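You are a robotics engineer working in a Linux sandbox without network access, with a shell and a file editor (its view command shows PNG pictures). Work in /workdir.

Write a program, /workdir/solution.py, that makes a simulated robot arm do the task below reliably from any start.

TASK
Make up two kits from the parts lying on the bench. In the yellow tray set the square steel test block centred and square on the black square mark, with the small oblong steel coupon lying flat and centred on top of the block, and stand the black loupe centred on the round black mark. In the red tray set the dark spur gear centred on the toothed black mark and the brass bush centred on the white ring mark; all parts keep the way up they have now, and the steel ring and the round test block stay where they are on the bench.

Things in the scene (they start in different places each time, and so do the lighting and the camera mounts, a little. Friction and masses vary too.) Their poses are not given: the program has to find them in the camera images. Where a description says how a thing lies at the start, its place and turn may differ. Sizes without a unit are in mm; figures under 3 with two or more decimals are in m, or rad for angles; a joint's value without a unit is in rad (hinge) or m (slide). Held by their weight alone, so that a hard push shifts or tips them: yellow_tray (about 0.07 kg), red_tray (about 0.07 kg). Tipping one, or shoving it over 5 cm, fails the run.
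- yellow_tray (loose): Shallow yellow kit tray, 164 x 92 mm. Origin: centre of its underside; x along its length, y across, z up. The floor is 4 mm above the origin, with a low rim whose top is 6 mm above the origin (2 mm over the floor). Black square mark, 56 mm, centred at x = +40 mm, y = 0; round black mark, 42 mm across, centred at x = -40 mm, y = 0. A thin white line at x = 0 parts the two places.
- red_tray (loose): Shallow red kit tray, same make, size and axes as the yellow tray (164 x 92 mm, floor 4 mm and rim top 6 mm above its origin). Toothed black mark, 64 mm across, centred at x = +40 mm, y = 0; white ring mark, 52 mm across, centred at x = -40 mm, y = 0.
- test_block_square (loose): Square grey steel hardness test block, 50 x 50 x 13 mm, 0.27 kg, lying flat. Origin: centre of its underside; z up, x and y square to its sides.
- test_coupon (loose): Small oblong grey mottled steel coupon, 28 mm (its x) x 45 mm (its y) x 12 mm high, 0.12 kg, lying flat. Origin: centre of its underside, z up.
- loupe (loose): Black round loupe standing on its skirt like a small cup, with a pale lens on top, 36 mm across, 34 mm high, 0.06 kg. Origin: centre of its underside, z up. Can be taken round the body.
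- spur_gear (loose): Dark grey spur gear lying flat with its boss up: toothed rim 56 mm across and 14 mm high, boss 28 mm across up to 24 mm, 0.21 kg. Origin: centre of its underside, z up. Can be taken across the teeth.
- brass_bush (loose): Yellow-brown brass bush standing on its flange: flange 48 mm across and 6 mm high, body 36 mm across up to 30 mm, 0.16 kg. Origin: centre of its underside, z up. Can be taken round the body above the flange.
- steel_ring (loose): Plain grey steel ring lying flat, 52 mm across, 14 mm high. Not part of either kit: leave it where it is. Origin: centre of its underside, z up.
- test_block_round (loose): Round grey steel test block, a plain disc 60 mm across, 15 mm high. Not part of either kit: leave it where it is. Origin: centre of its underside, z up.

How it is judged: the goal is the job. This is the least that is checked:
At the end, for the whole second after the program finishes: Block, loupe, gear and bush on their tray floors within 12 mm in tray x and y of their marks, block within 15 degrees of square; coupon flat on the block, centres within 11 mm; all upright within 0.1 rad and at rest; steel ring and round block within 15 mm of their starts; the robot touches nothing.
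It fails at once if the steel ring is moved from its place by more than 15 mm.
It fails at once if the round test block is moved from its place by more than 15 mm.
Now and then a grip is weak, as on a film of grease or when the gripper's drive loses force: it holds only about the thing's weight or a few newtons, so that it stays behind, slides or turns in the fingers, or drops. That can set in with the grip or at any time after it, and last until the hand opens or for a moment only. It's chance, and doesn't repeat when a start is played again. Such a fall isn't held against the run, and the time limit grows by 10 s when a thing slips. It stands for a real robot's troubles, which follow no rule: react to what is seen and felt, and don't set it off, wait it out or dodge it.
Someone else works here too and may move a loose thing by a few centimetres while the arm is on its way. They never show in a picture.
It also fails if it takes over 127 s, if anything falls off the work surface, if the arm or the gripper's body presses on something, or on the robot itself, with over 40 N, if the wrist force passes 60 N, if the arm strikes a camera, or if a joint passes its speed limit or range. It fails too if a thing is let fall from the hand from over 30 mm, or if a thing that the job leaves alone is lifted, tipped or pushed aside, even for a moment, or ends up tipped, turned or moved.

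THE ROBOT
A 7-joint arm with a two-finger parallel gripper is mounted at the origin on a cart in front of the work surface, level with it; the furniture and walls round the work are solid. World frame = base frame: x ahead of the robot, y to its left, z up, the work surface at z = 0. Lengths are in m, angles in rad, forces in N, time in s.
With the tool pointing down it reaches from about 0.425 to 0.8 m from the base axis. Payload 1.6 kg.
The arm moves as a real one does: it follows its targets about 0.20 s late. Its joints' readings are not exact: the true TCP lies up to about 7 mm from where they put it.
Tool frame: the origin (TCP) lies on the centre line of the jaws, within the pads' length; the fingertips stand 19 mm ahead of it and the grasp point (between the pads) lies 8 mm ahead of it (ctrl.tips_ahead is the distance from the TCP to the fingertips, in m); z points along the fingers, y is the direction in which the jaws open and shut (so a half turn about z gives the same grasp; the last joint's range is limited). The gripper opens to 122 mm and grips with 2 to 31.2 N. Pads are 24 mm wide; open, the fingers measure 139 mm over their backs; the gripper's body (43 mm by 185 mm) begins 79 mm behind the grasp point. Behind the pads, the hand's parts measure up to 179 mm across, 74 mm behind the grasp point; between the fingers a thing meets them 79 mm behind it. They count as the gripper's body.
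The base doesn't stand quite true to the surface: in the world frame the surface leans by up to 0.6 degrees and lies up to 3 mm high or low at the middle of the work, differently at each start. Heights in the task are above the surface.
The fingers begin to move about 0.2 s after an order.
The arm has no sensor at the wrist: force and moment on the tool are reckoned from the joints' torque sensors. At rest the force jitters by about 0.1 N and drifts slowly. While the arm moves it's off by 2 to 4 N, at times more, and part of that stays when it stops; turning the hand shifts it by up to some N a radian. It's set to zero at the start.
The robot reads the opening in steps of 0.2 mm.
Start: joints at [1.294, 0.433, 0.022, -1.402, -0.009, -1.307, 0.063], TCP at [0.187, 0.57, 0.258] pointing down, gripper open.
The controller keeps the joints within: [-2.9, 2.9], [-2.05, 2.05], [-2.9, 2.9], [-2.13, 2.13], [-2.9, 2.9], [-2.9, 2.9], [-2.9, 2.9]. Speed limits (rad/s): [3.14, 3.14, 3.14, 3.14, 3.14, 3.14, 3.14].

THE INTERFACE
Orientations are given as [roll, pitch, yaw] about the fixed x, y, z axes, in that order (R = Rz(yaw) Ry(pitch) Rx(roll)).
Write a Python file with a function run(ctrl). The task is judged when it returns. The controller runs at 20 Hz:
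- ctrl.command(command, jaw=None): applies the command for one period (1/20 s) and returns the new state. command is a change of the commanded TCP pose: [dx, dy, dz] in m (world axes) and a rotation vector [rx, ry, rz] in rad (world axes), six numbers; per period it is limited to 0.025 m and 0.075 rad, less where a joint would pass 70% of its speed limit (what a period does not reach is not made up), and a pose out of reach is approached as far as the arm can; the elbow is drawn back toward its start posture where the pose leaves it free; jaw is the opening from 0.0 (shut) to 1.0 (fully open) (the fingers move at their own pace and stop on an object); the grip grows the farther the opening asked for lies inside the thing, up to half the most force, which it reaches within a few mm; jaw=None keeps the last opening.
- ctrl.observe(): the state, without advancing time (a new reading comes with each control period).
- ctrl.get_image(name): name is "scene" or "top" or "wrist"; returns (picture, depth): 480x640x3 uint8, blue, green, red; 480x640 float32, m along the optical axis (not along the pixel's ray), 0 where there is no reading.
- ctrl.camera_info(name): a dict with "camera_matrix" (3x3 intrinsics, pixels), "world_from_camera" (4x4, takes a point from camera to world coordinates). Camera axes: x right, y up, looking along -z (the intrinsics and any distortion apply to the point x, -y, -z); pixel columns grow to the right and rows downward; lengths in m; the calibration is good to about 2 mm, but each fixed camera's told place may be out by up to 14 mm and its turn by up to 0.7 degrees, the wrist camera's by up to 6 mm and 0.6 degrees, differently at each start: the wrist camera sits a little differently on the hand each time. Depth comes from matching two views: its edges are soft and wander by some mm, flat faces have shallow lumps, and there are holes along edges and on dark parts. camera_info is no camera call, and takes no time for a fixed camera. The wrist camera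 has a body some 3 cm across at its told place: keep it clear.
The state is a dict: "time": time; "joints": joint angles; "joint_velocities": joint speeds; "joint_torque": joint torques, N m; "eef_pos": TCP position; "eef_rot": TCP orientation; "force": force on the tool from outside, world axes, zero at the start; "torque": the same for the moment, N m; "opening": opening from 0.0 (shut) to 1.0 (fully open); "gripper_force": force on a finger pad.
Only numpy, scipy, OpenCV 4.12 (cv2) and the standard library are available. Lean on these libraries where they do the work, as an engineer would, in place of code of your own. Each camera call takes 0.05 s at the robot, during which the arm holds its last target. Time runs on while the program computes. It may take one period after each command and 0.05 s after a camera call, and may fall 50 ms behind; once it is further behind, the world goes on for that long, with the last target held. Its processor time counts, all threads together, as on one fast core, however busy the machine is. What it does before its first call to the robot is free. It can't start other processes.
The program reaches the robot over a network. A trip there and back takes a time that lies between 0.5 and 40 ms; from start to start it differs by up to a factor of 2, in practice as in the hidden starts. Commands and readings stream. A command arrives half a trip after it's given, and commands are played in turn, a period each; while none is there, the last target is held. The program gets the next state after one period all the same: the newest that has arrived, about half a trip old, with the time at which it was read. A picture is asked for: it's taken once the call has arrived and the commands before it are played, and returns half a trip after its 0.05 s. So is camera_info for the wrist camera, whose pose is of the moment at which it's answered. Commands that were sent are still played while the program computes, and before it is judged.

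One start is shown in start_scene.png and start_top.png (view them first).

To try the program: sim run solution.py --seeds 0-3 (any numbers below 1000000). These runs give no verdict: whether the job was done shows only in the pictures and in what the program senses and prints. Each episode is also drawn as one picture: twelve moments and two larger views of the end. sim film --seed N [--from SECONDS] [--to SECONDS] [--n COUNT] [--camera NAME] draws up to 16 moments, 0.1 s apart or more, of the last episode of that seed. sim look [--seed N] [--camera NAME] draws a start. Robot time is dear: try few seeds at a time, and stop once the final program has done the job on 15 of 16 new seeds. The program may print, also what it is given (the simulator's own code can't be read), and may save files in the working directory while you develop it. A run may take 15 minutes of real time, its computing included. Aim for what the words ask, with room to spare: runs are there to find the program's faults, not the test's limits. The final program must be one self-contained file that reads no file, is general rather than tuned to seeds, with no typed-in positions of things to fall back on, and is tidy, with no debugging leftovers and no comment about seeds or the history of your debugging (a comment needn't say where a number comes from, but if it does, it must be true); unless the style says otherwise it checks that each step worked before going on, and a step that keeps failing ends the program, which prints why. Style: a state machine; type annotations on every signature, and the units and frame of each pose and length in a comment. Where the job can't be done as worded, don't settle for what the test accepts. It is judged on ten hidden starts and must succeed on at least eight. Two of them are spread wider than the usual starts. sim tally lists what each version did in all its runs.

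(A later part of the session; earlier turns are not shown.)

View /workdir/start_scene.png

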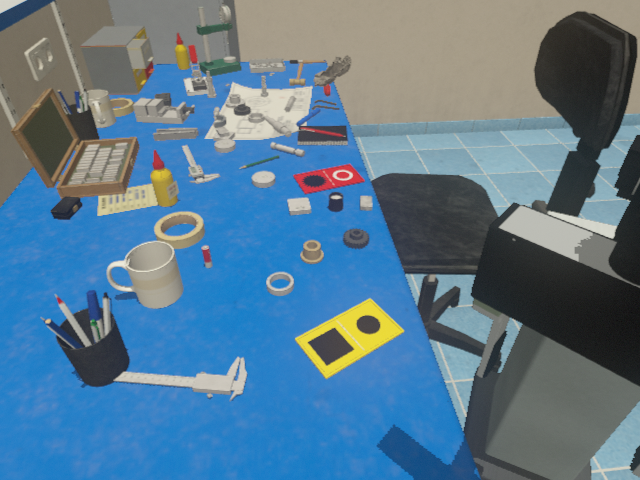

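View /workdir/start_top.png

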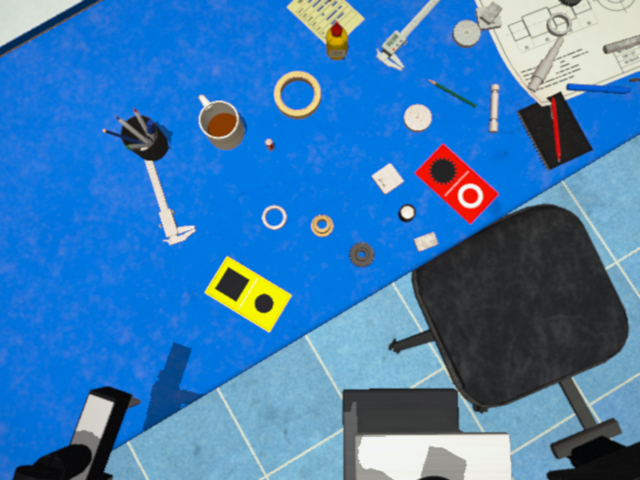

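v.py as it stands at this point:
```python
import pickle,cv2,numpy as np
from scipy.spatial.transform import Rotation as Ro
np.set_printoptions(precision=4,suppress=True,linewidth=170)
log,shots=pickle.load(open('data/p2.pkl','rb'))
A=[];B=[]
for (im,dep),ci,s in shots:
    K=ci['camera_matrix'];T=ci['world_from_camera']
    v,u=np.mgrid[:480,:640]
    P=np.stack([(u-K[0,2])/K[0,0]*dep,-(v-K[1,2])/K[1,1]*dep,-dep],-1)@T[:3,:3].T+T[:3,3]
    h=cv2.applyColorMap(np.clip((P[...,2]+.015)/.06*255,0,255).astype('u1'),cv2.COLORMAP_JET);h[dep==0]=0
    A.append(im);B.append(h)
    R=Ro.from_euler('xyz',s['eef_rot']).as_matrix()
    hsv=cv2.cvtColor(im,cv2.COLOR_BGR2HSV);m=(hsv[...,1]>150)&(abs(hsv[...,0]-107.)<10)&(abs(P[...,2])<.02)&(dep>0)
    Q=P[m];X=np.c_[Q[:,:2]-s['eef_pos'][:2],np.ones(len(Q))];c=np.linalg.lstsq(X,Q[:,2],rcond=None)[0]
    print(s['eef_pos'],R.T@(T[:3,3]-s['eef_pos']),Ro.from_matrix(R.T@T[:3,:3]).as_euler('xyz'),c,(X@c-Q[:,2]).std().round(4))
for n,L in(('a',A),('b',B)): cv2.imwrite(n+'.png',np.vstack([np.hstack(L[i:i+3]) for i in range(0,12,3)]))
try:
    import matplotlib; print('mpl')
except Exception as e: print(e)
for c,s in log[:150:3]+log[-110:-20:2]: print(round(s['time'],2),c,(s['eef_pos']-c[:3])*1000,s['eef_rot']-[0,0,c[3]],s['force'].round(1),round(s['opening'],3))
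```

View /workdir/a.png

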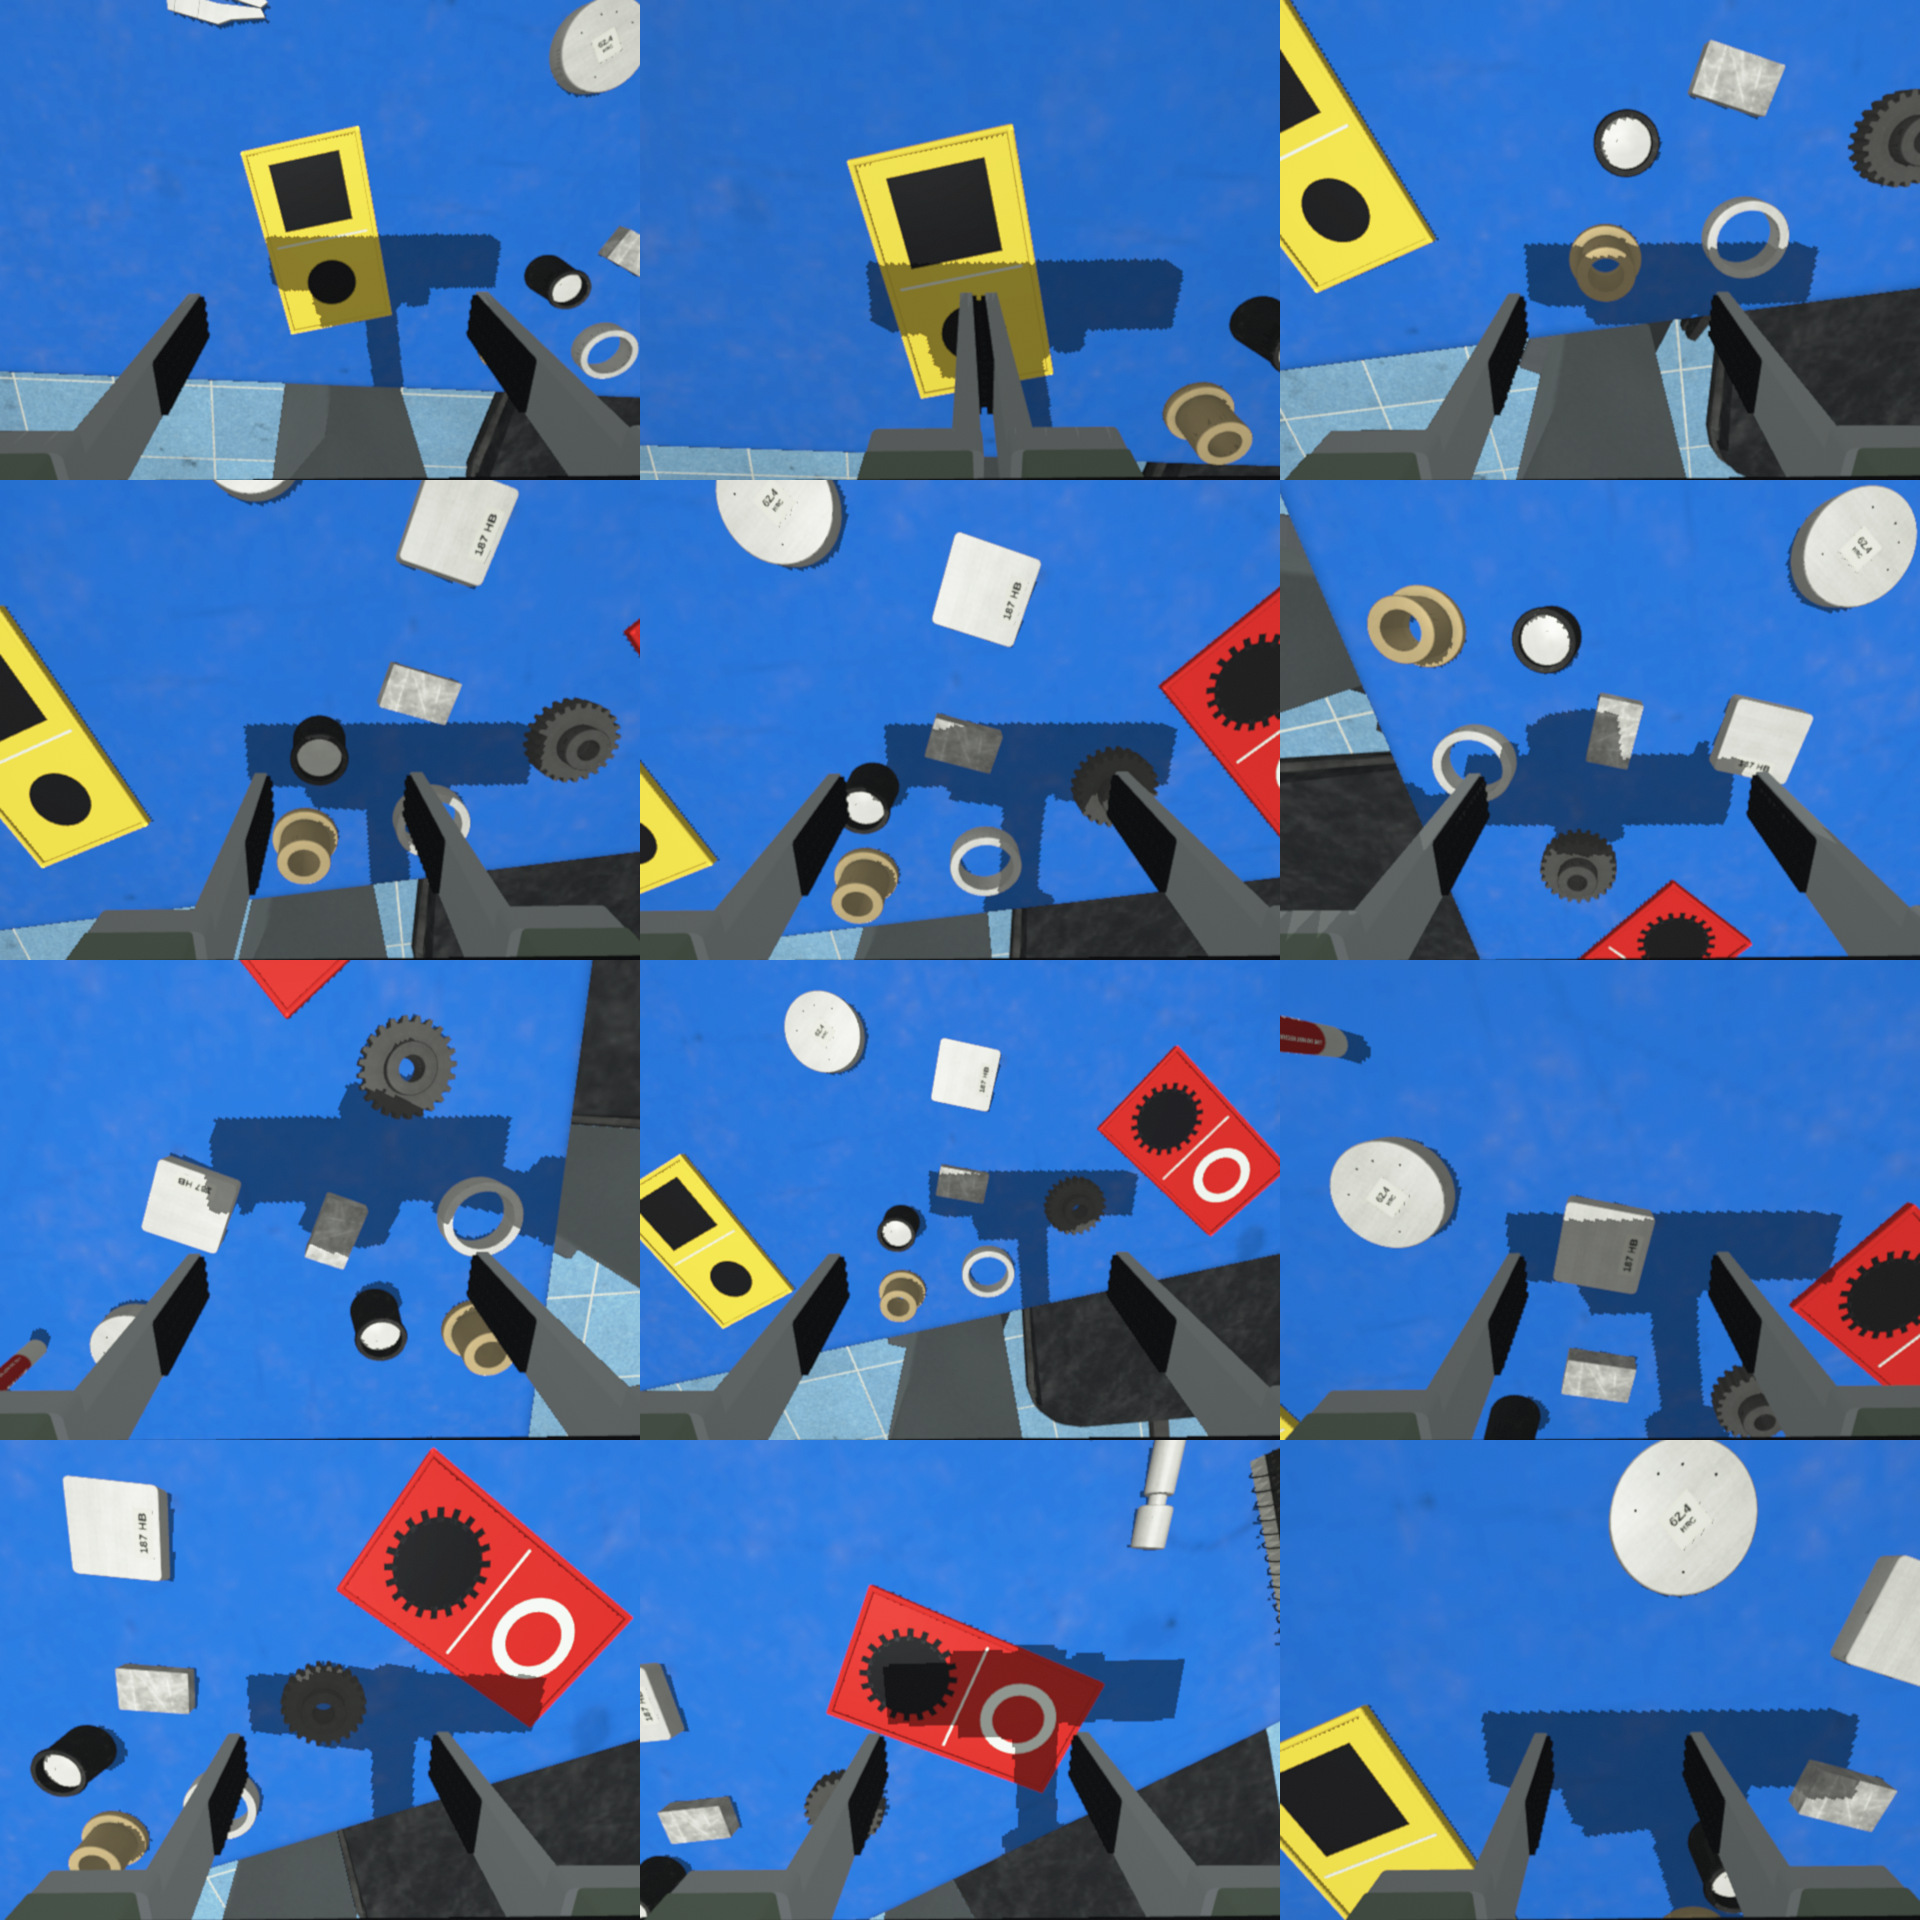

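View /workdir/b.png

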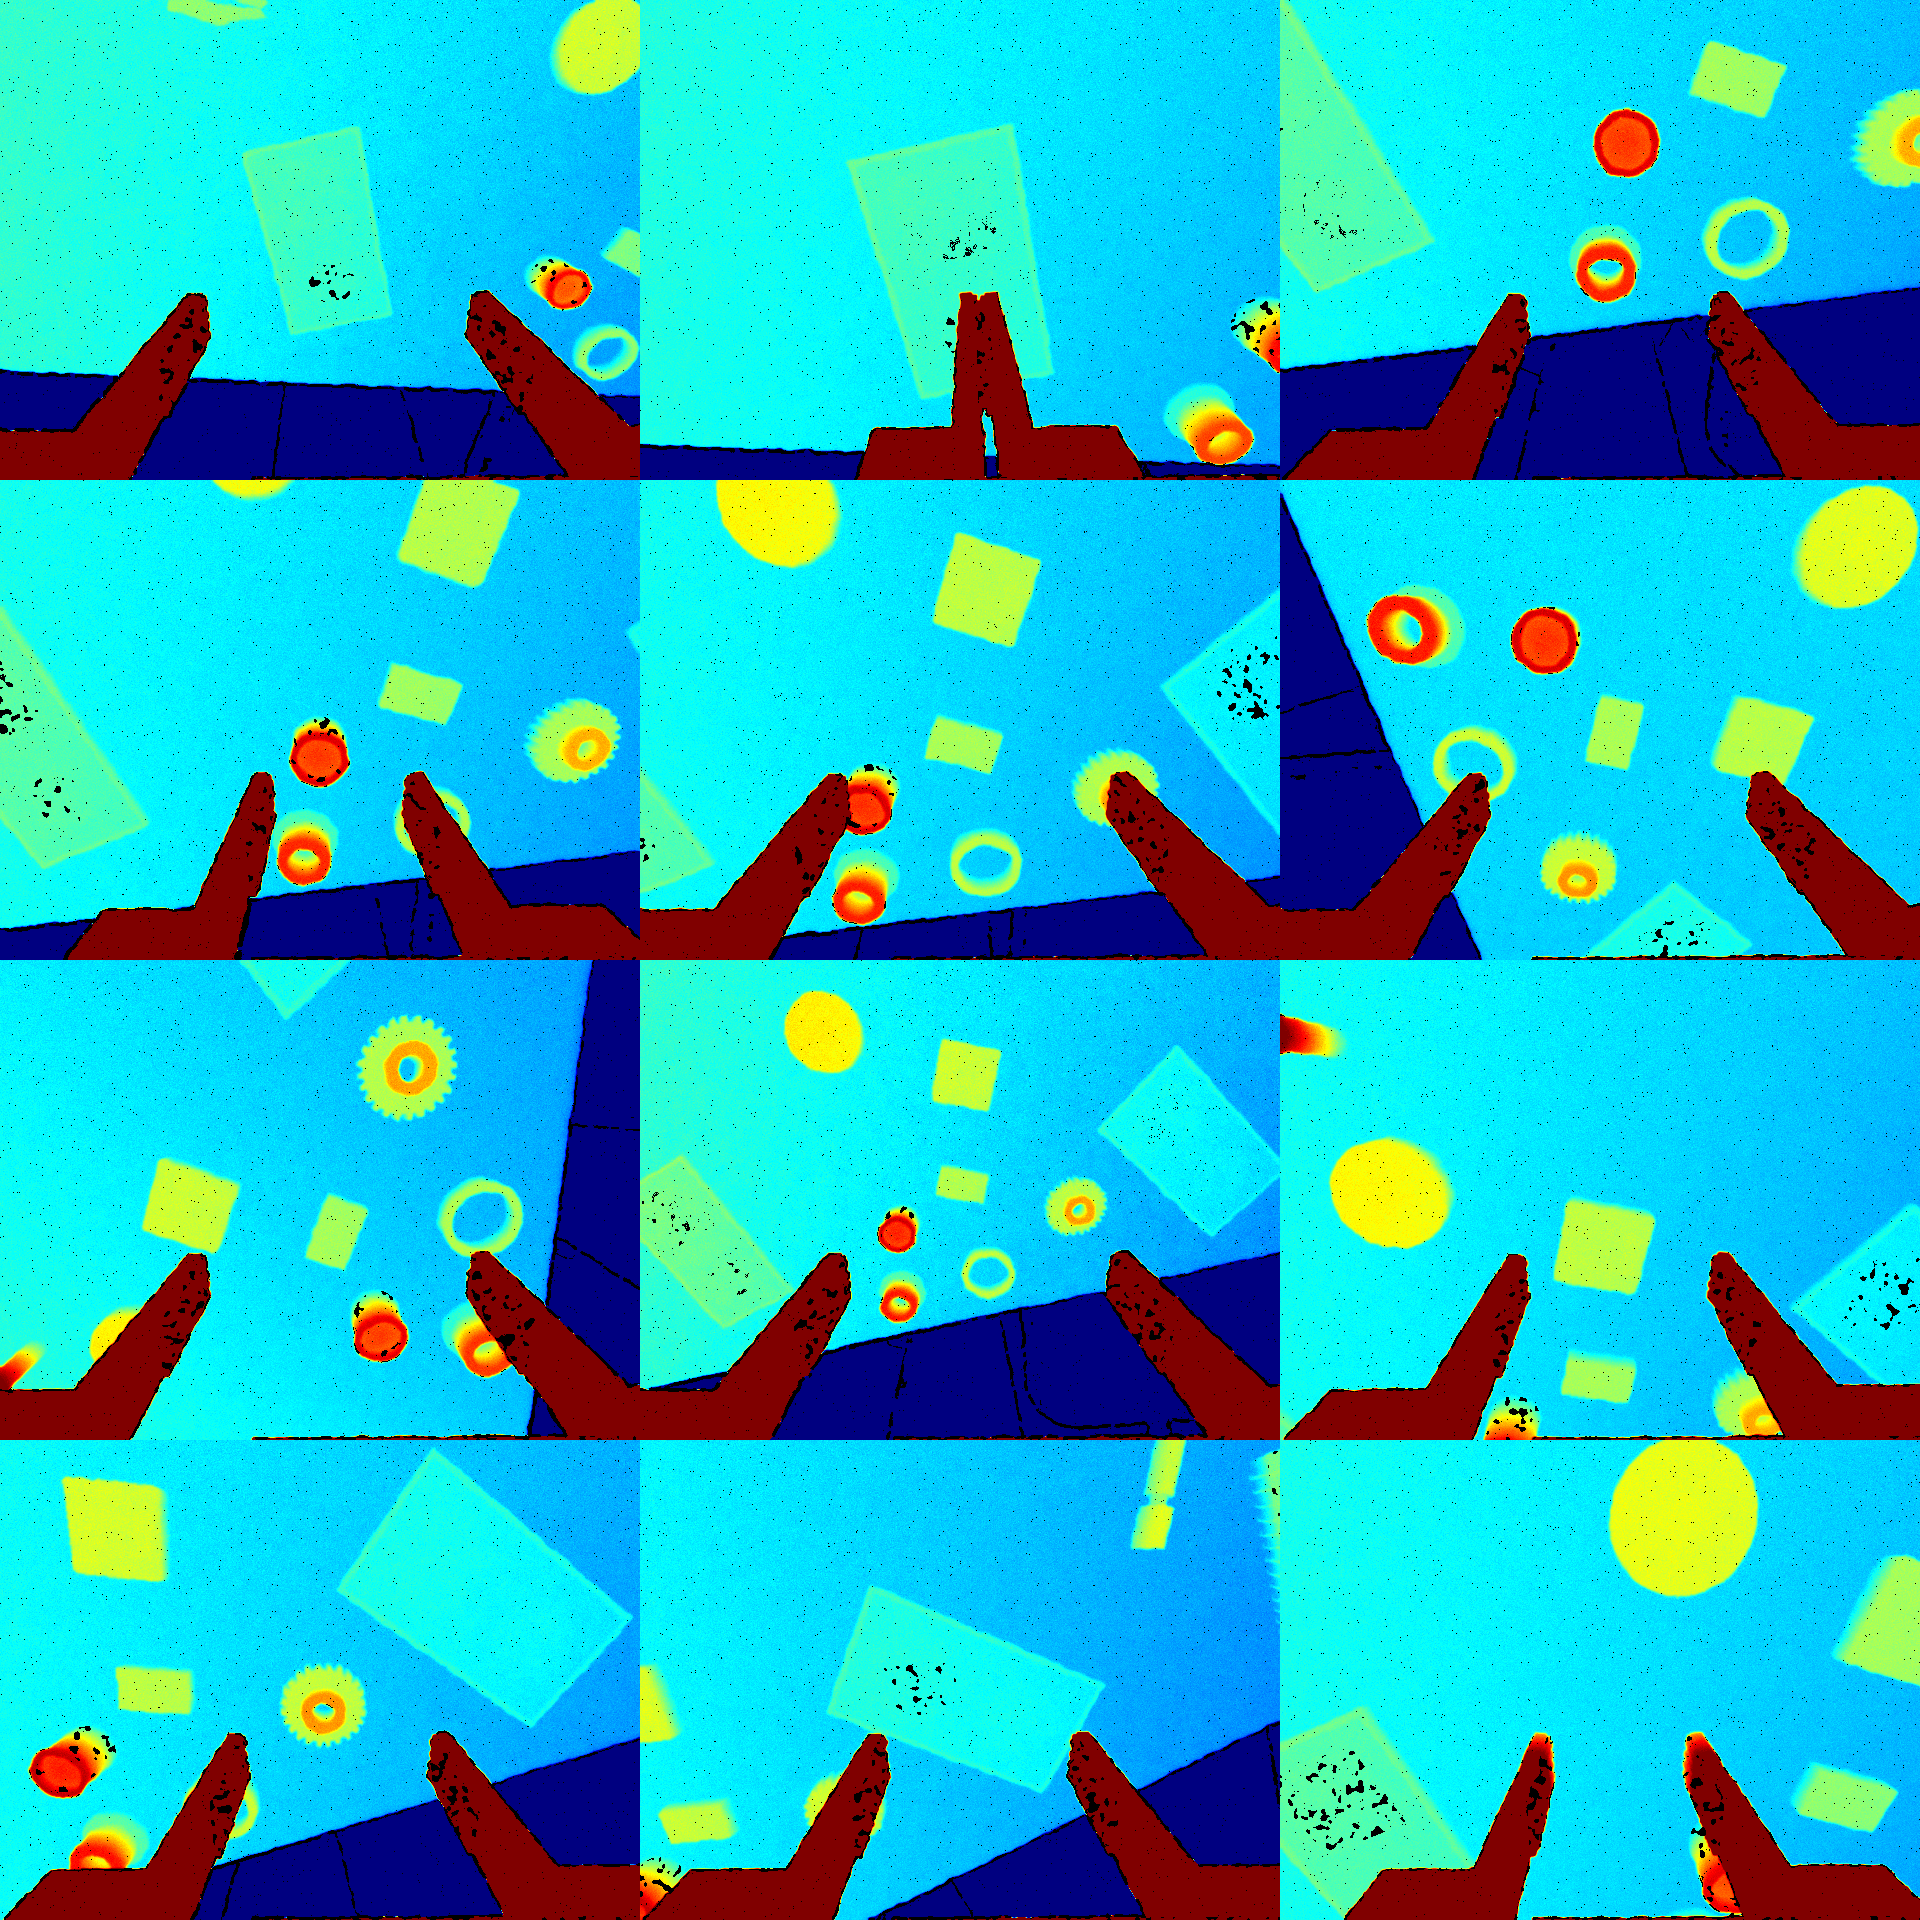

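```bash
cd /workdir; cat > v.py <<'E'
import pickle,cv2,numpy as np
from scipy.spatial.transform import Rotation as Ro
np.set_printoptions(precision=2,suppress=True,linewidth=170)
log,shots=pickle.load(open('data/p2.pkl','rb'))
def cloud(sh):
    (im,dep),ci,s=sh
    K=ci['camera_matrix'];T=ci['world_from_camera']
    v,u=np.mgrid[:480,:640]
    P=np.stack([(u-K[0,2])/K[0,0]*dep,-(v-K[1,2])/K[1,1]*dep,-dep],-1)@T[:3,:3].T+T[:3,3]
    R=Ro.from_euler('xyz',s['eef_rot']).as_matrix()
    return P,(P-s['eef_pos'])@R,R
o=[]
for k in (1,4,12):
    P,Q,R=cloud(shots[k]);im,dep=shots[k][0];m=(dep>0)&(Q[...,2]<.03)
    c=np.full((1000,640,3),255,'u1')
    q=Q[m]*1000;col=im[m]
    c[np.clip(q[:,2]*4+350,0,499).astype(int),np.clip(q[:,1]*4+320,0,639).astype(int)]=col
    c[np.clip(q[:,2]*4+850,500,999).astype(int),np.clip(q[:,0]*4+320,0,639).astype(int)]=col
    c[:,320]=c[350]=c[850]=c[426]=c[926]=(0,0,255);o.append(c)
cv2.imwrite('a.png',np.hstack(o))
cv2.imwrite('b.png',cv2.resize(np.vstack([shots[6][0][0][270:430,120:560],shots[12][0][0][270:430,120:560]]),None,fx=4,fy=4,interpolation=cv2.INTER_CUBIC))
A=[];b=[]
for k in (4,5,6,7,3,2,9):
    P,Q,R=cloud(shots[k]);im,dep=shots[k][0]
    d=np.linalg.norm(P[...,:2]-[.612,.150],axis=-1)
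    z0=np.median(P[(d>.035)&(d<.05)&(dep>0)][:,2]);m=(d<.036)&(P[...,2]>z0+.009)&(P[...,2]<z0+.02)&(dep>0)
    r=cv2.minAreaRect((P[m][:,:2]*1000).astype('f4'));print(k,r,P[m].mean(0)*1000,np.median(P[m][:,2])-z0)
    if k in(4,5,6):A.append(np.c_[np.eye(2),-R[:2,:2]]);b.append(r[0])
x=np.linalg.lstsq(np.vstack(A),np.hstack(b),rcond=None);print(x[:2])
S=[(d['wrist'][0],d['wrist'][1],d['s']) for d in [pickle.load(open(f'data/s{i}.pkl','rb')) for i in range(6)]]
for sh in shots+S:
    P,Q,R=cloud(sh);im,dep=sh[0];q=Q[(dep>0)&(Q[...,2]<.035)&(abs(Q[...,0])<.03)]*1000
    print(R.T@(sh[1]['world_from_camera'][:3,3]-sh[2]['eef_pos'])*1000,round(sh[2]['opening']*122,1),end=' ')
    for sg in(-1,1):
        f=q[q[:,1]*sg>0];g=f[(f[:,2]>-30)&(f[:,2]<0)];xx=np.percentile(g[:,0],75);h=g[abs(g[:,0]-xx+11)<5]
        print(np.array([xx,np.median(h[:,1]),np.percentile(f[:,2],99.7)]),end='')
    print()
E
python3 v.py
```

View /workdir/a.png

View /workdir/b.png

```text
4 ((604.2846069335938, 150.42335510253906), (29.475481033325195, 45.452117919921875), 7.9356794357299805) [605.43 151.12  17.24] 0.011926698044719033
5 ((610.6727294921875, 150.2554473876953), (28.80358123779297, 45.46266555786133), 6.012019157409668) [610.29 151.5   17.47] 0.011903193512364171
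6 ((604.2505493164062, 157.57545471191406), (28.795059204101562, 47.15379333496094), 7.320561408996582) [604.84 156.12  17.08] 0.011913662404283695
7 ((603.7783813476562, 152.24388122558594), (28.982553482055664, 44.08642578125), 5.790611743927002) [604.6  152.67  17.8 ] 0.011837473636744311
3 ((604.9990844726562, 151.34046936035156), (28.654420852661133, 45.72526550292969), 7.0640482902526855) [605.3  152.39  16.78] 0.011297593946799814
2 ((604.6527709960938, 152.2415313720703), (29.232725143432617, 46.11222839355469), 6.274563789367676) [604.5  152.98  16.87] 0.01197983765974972
9 ((602.5982055664062, 152.28866577148438), (29.420066833496094, 46.68196487426758), 7.1687188148498535) [603.84 151.62  18.45] 0.011757439777694778
(array([607.77, 154.02,   4.63,  -1.67]), array([0.15]))
[  81.83   -4.34 -132.33] 122.0 [  7.04 -58.72  19.54][ 7.33 63.63 21.7 ]
[  81.84   -4.33 -132.34] 0.4 [ 7.89 -7.24 24.82][ 7.78  3.22 23.04]
[  81.84   -4.33 -132.33] 85.5 [  7.41 -40.41  20.7 ][ 7.41 45.37 20.42]
[  81.84   -4.33 -132.34] 61.1 [  7.53 -28.    20.68][ 7.39 33.12 22.58]
[  81.84   -4.33 -132.34] 122.0 [  6.96 -58.79  22.16][ 7.25 63.66 25.11]
[  81.84   -4.32 -132.33] 122.0 [  7.04 -58.8   21.48][ 7.24 63.74 23.98]
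[  81.85   -4.32 -132.32] 122.0 [  7.11 -58.81  20.96][ 7.3  63.77 21.88]
[  81.84   -4.3  -132.3 ] 122.0 [  7.05 -58.83  18.54][ 7.28 63.68 21.45]
[  81.83   -4.32 -132.34] 85.5 [  7.32 -40.37  22.53][ 7.31 45.3  26.33]
[  81.84   -4.33 -132.34] 85.5 [  7.39 -40.31  19.45][ 7.43 45.36 21.46]
[  81.84   -4.32 -132.33] 85.5 [  7.4  -40.32  21.49][ 7.4  45.24 21.82]
[  81.84   -4.33 -132.33] 61.1 [  7.46 -28.07  34.91][ 7.52 33.16 34.43]
[  81.84   -4.34 -132.33] 61.1 [  7.46 -28.03  18.19][ 7.42 33.13 20.55]
[  81.81   -4.31 -132.49] 122.0 [  7.09 -58.76  19.95][ 7.21 63.68 23.26]
[  81.79   -4.59 -132.47] 122.0 [  7.88 -64.76  20.56][ 8.36 57.19 18.74]
[  81.81   -4.29 -132.49] 122.0 [  6.36 -59.89  20.13][ 5.65 62.19 21.  ]
[  81.93   -4.55 -133.2 ] 122.0 [ 11.23 -60.5   16.07][11.06 61.57 17.  ]
[  81.8    -4.6  -132.46] 122.0 [ 10.71 -61.15  20.1 ][11.54 61.66 21.63]
[  81.92   -4.45 -134.76] 122.0 [ 15.38 -59.11  16.24][14.52 62.93 18.63]
```

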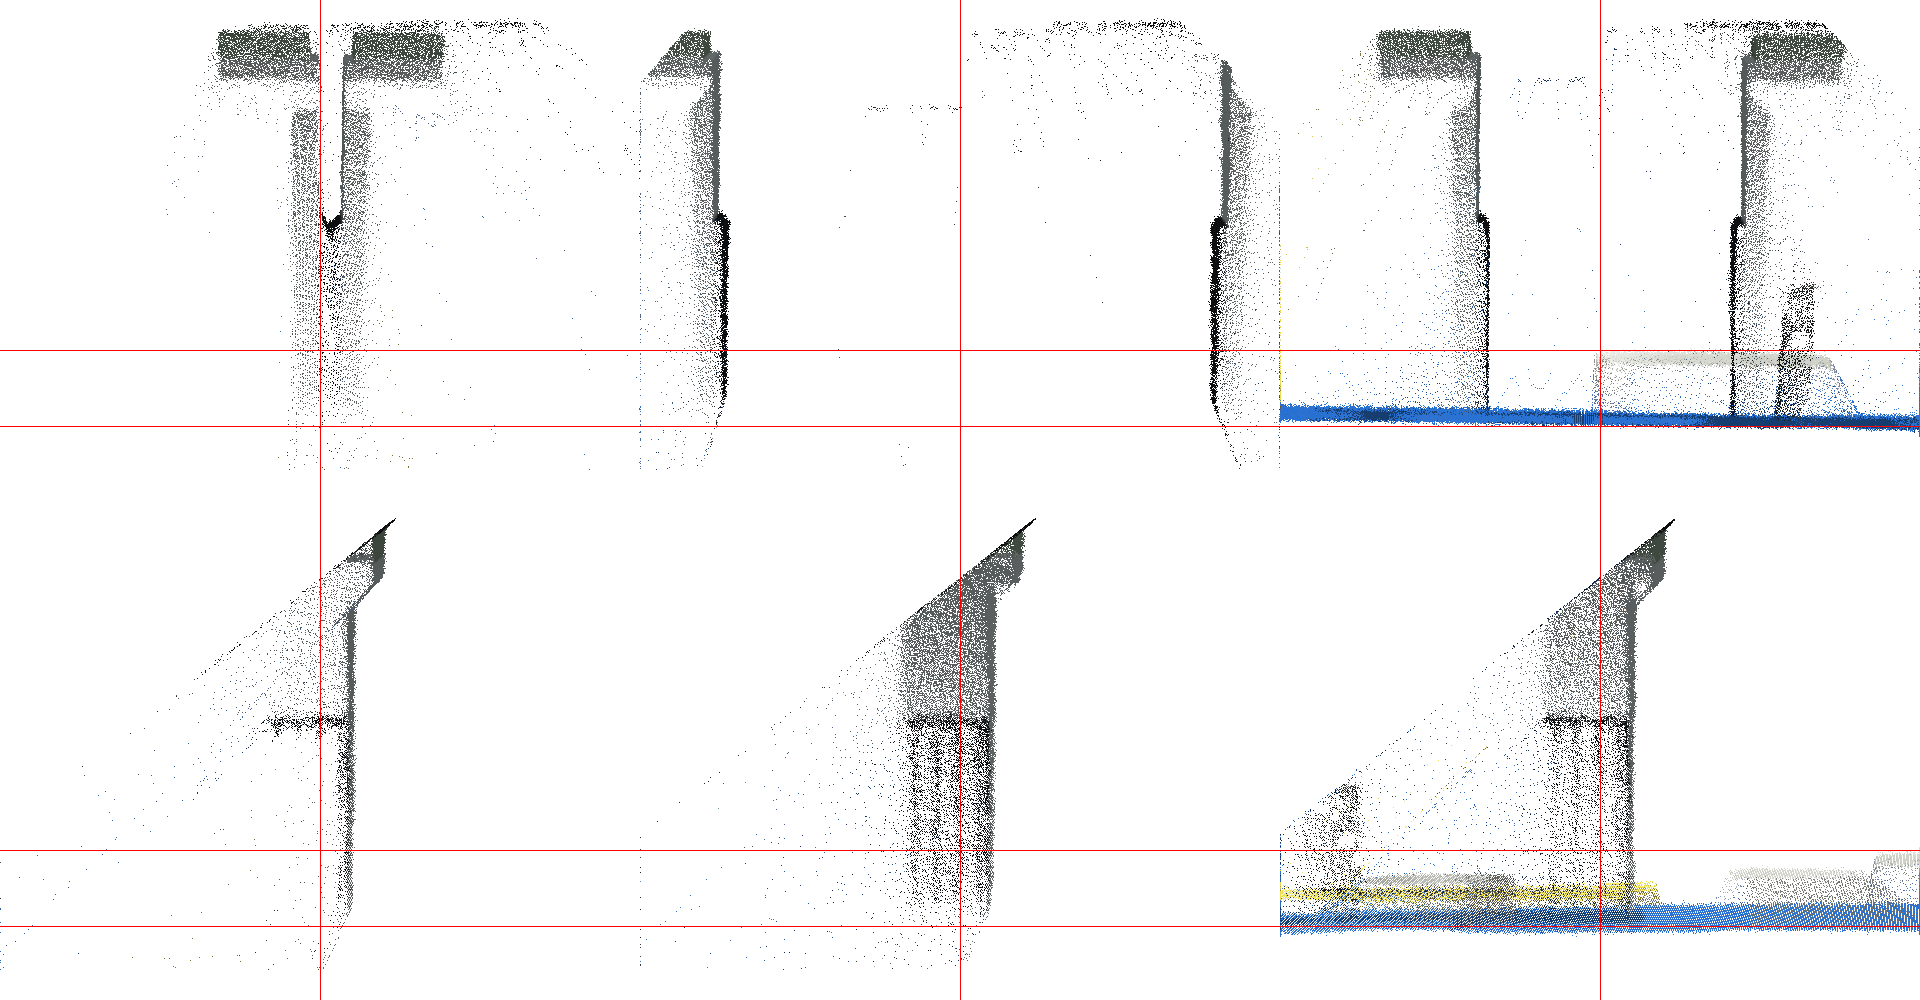

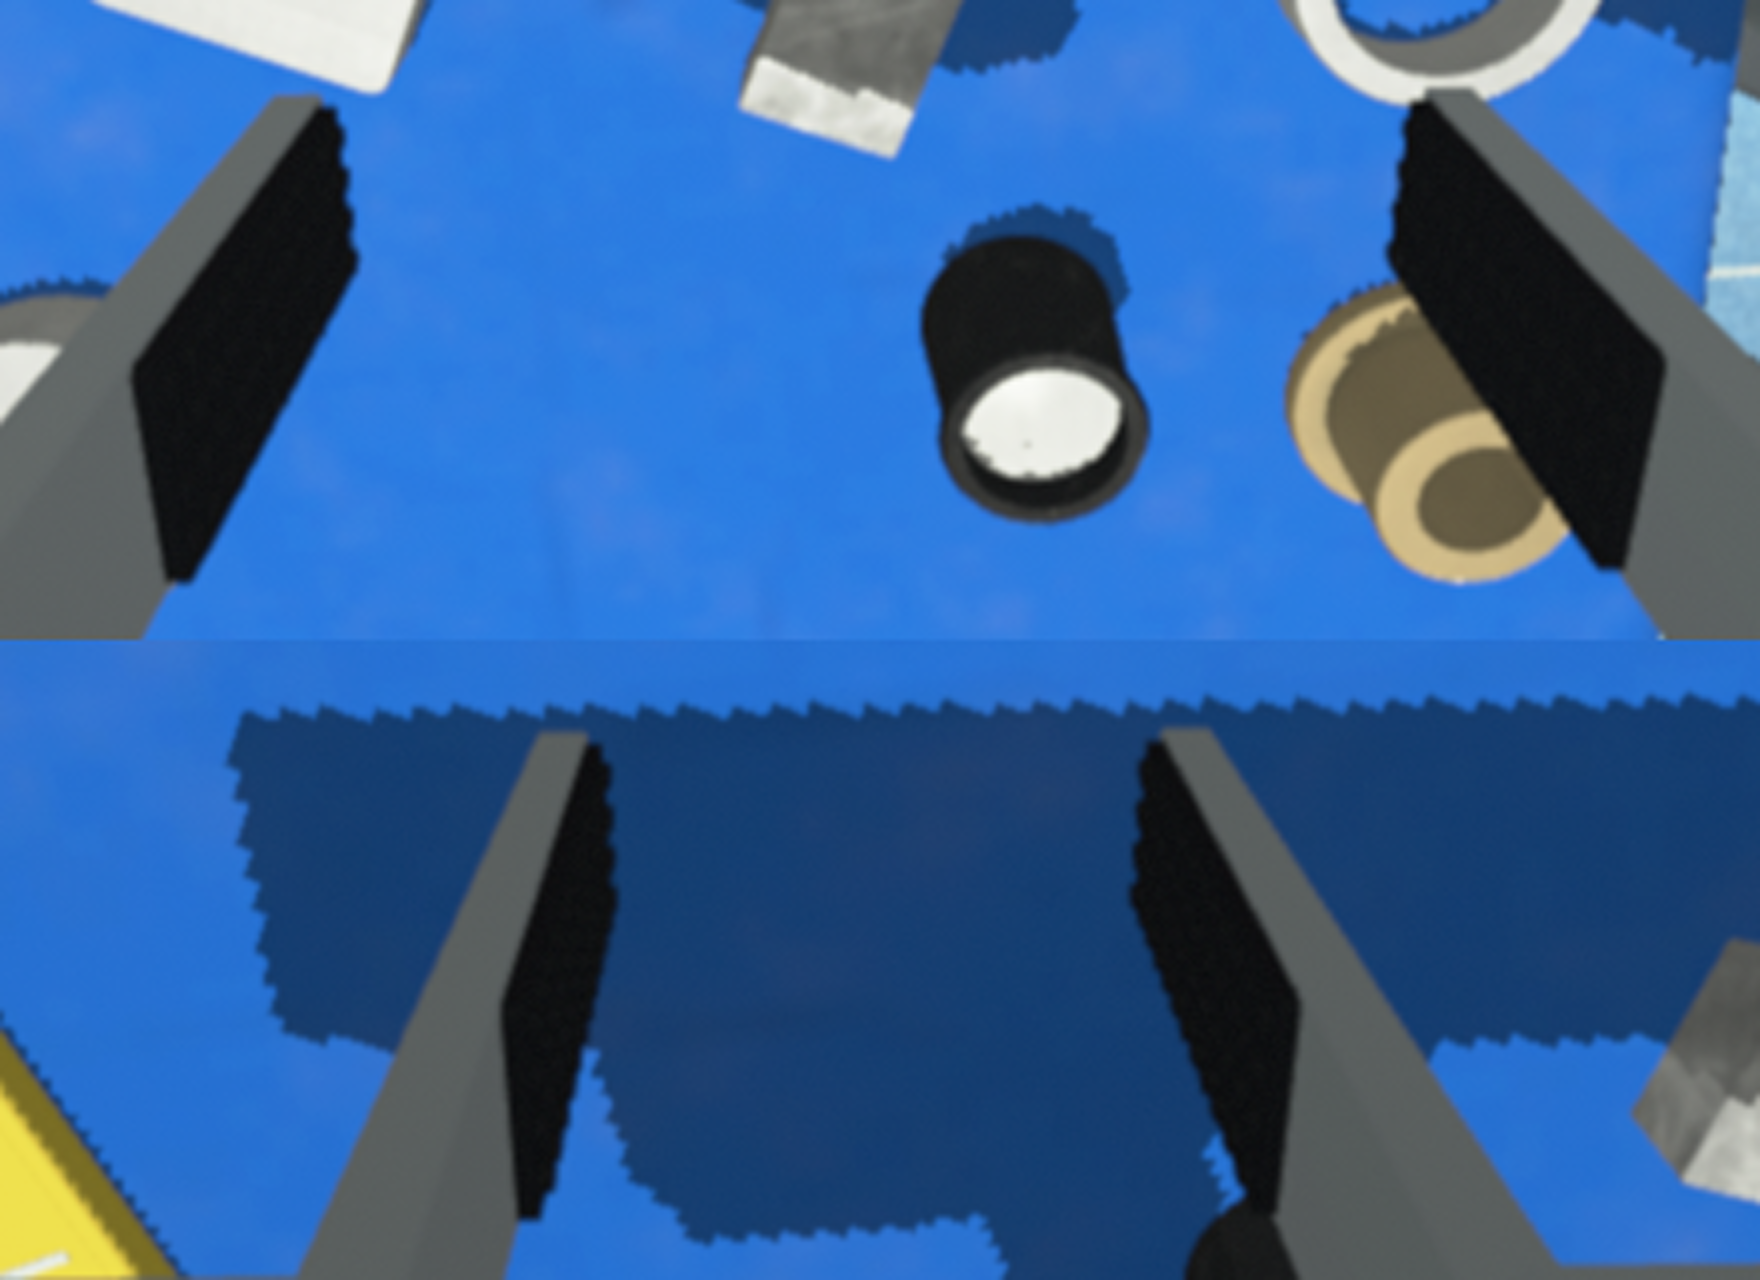

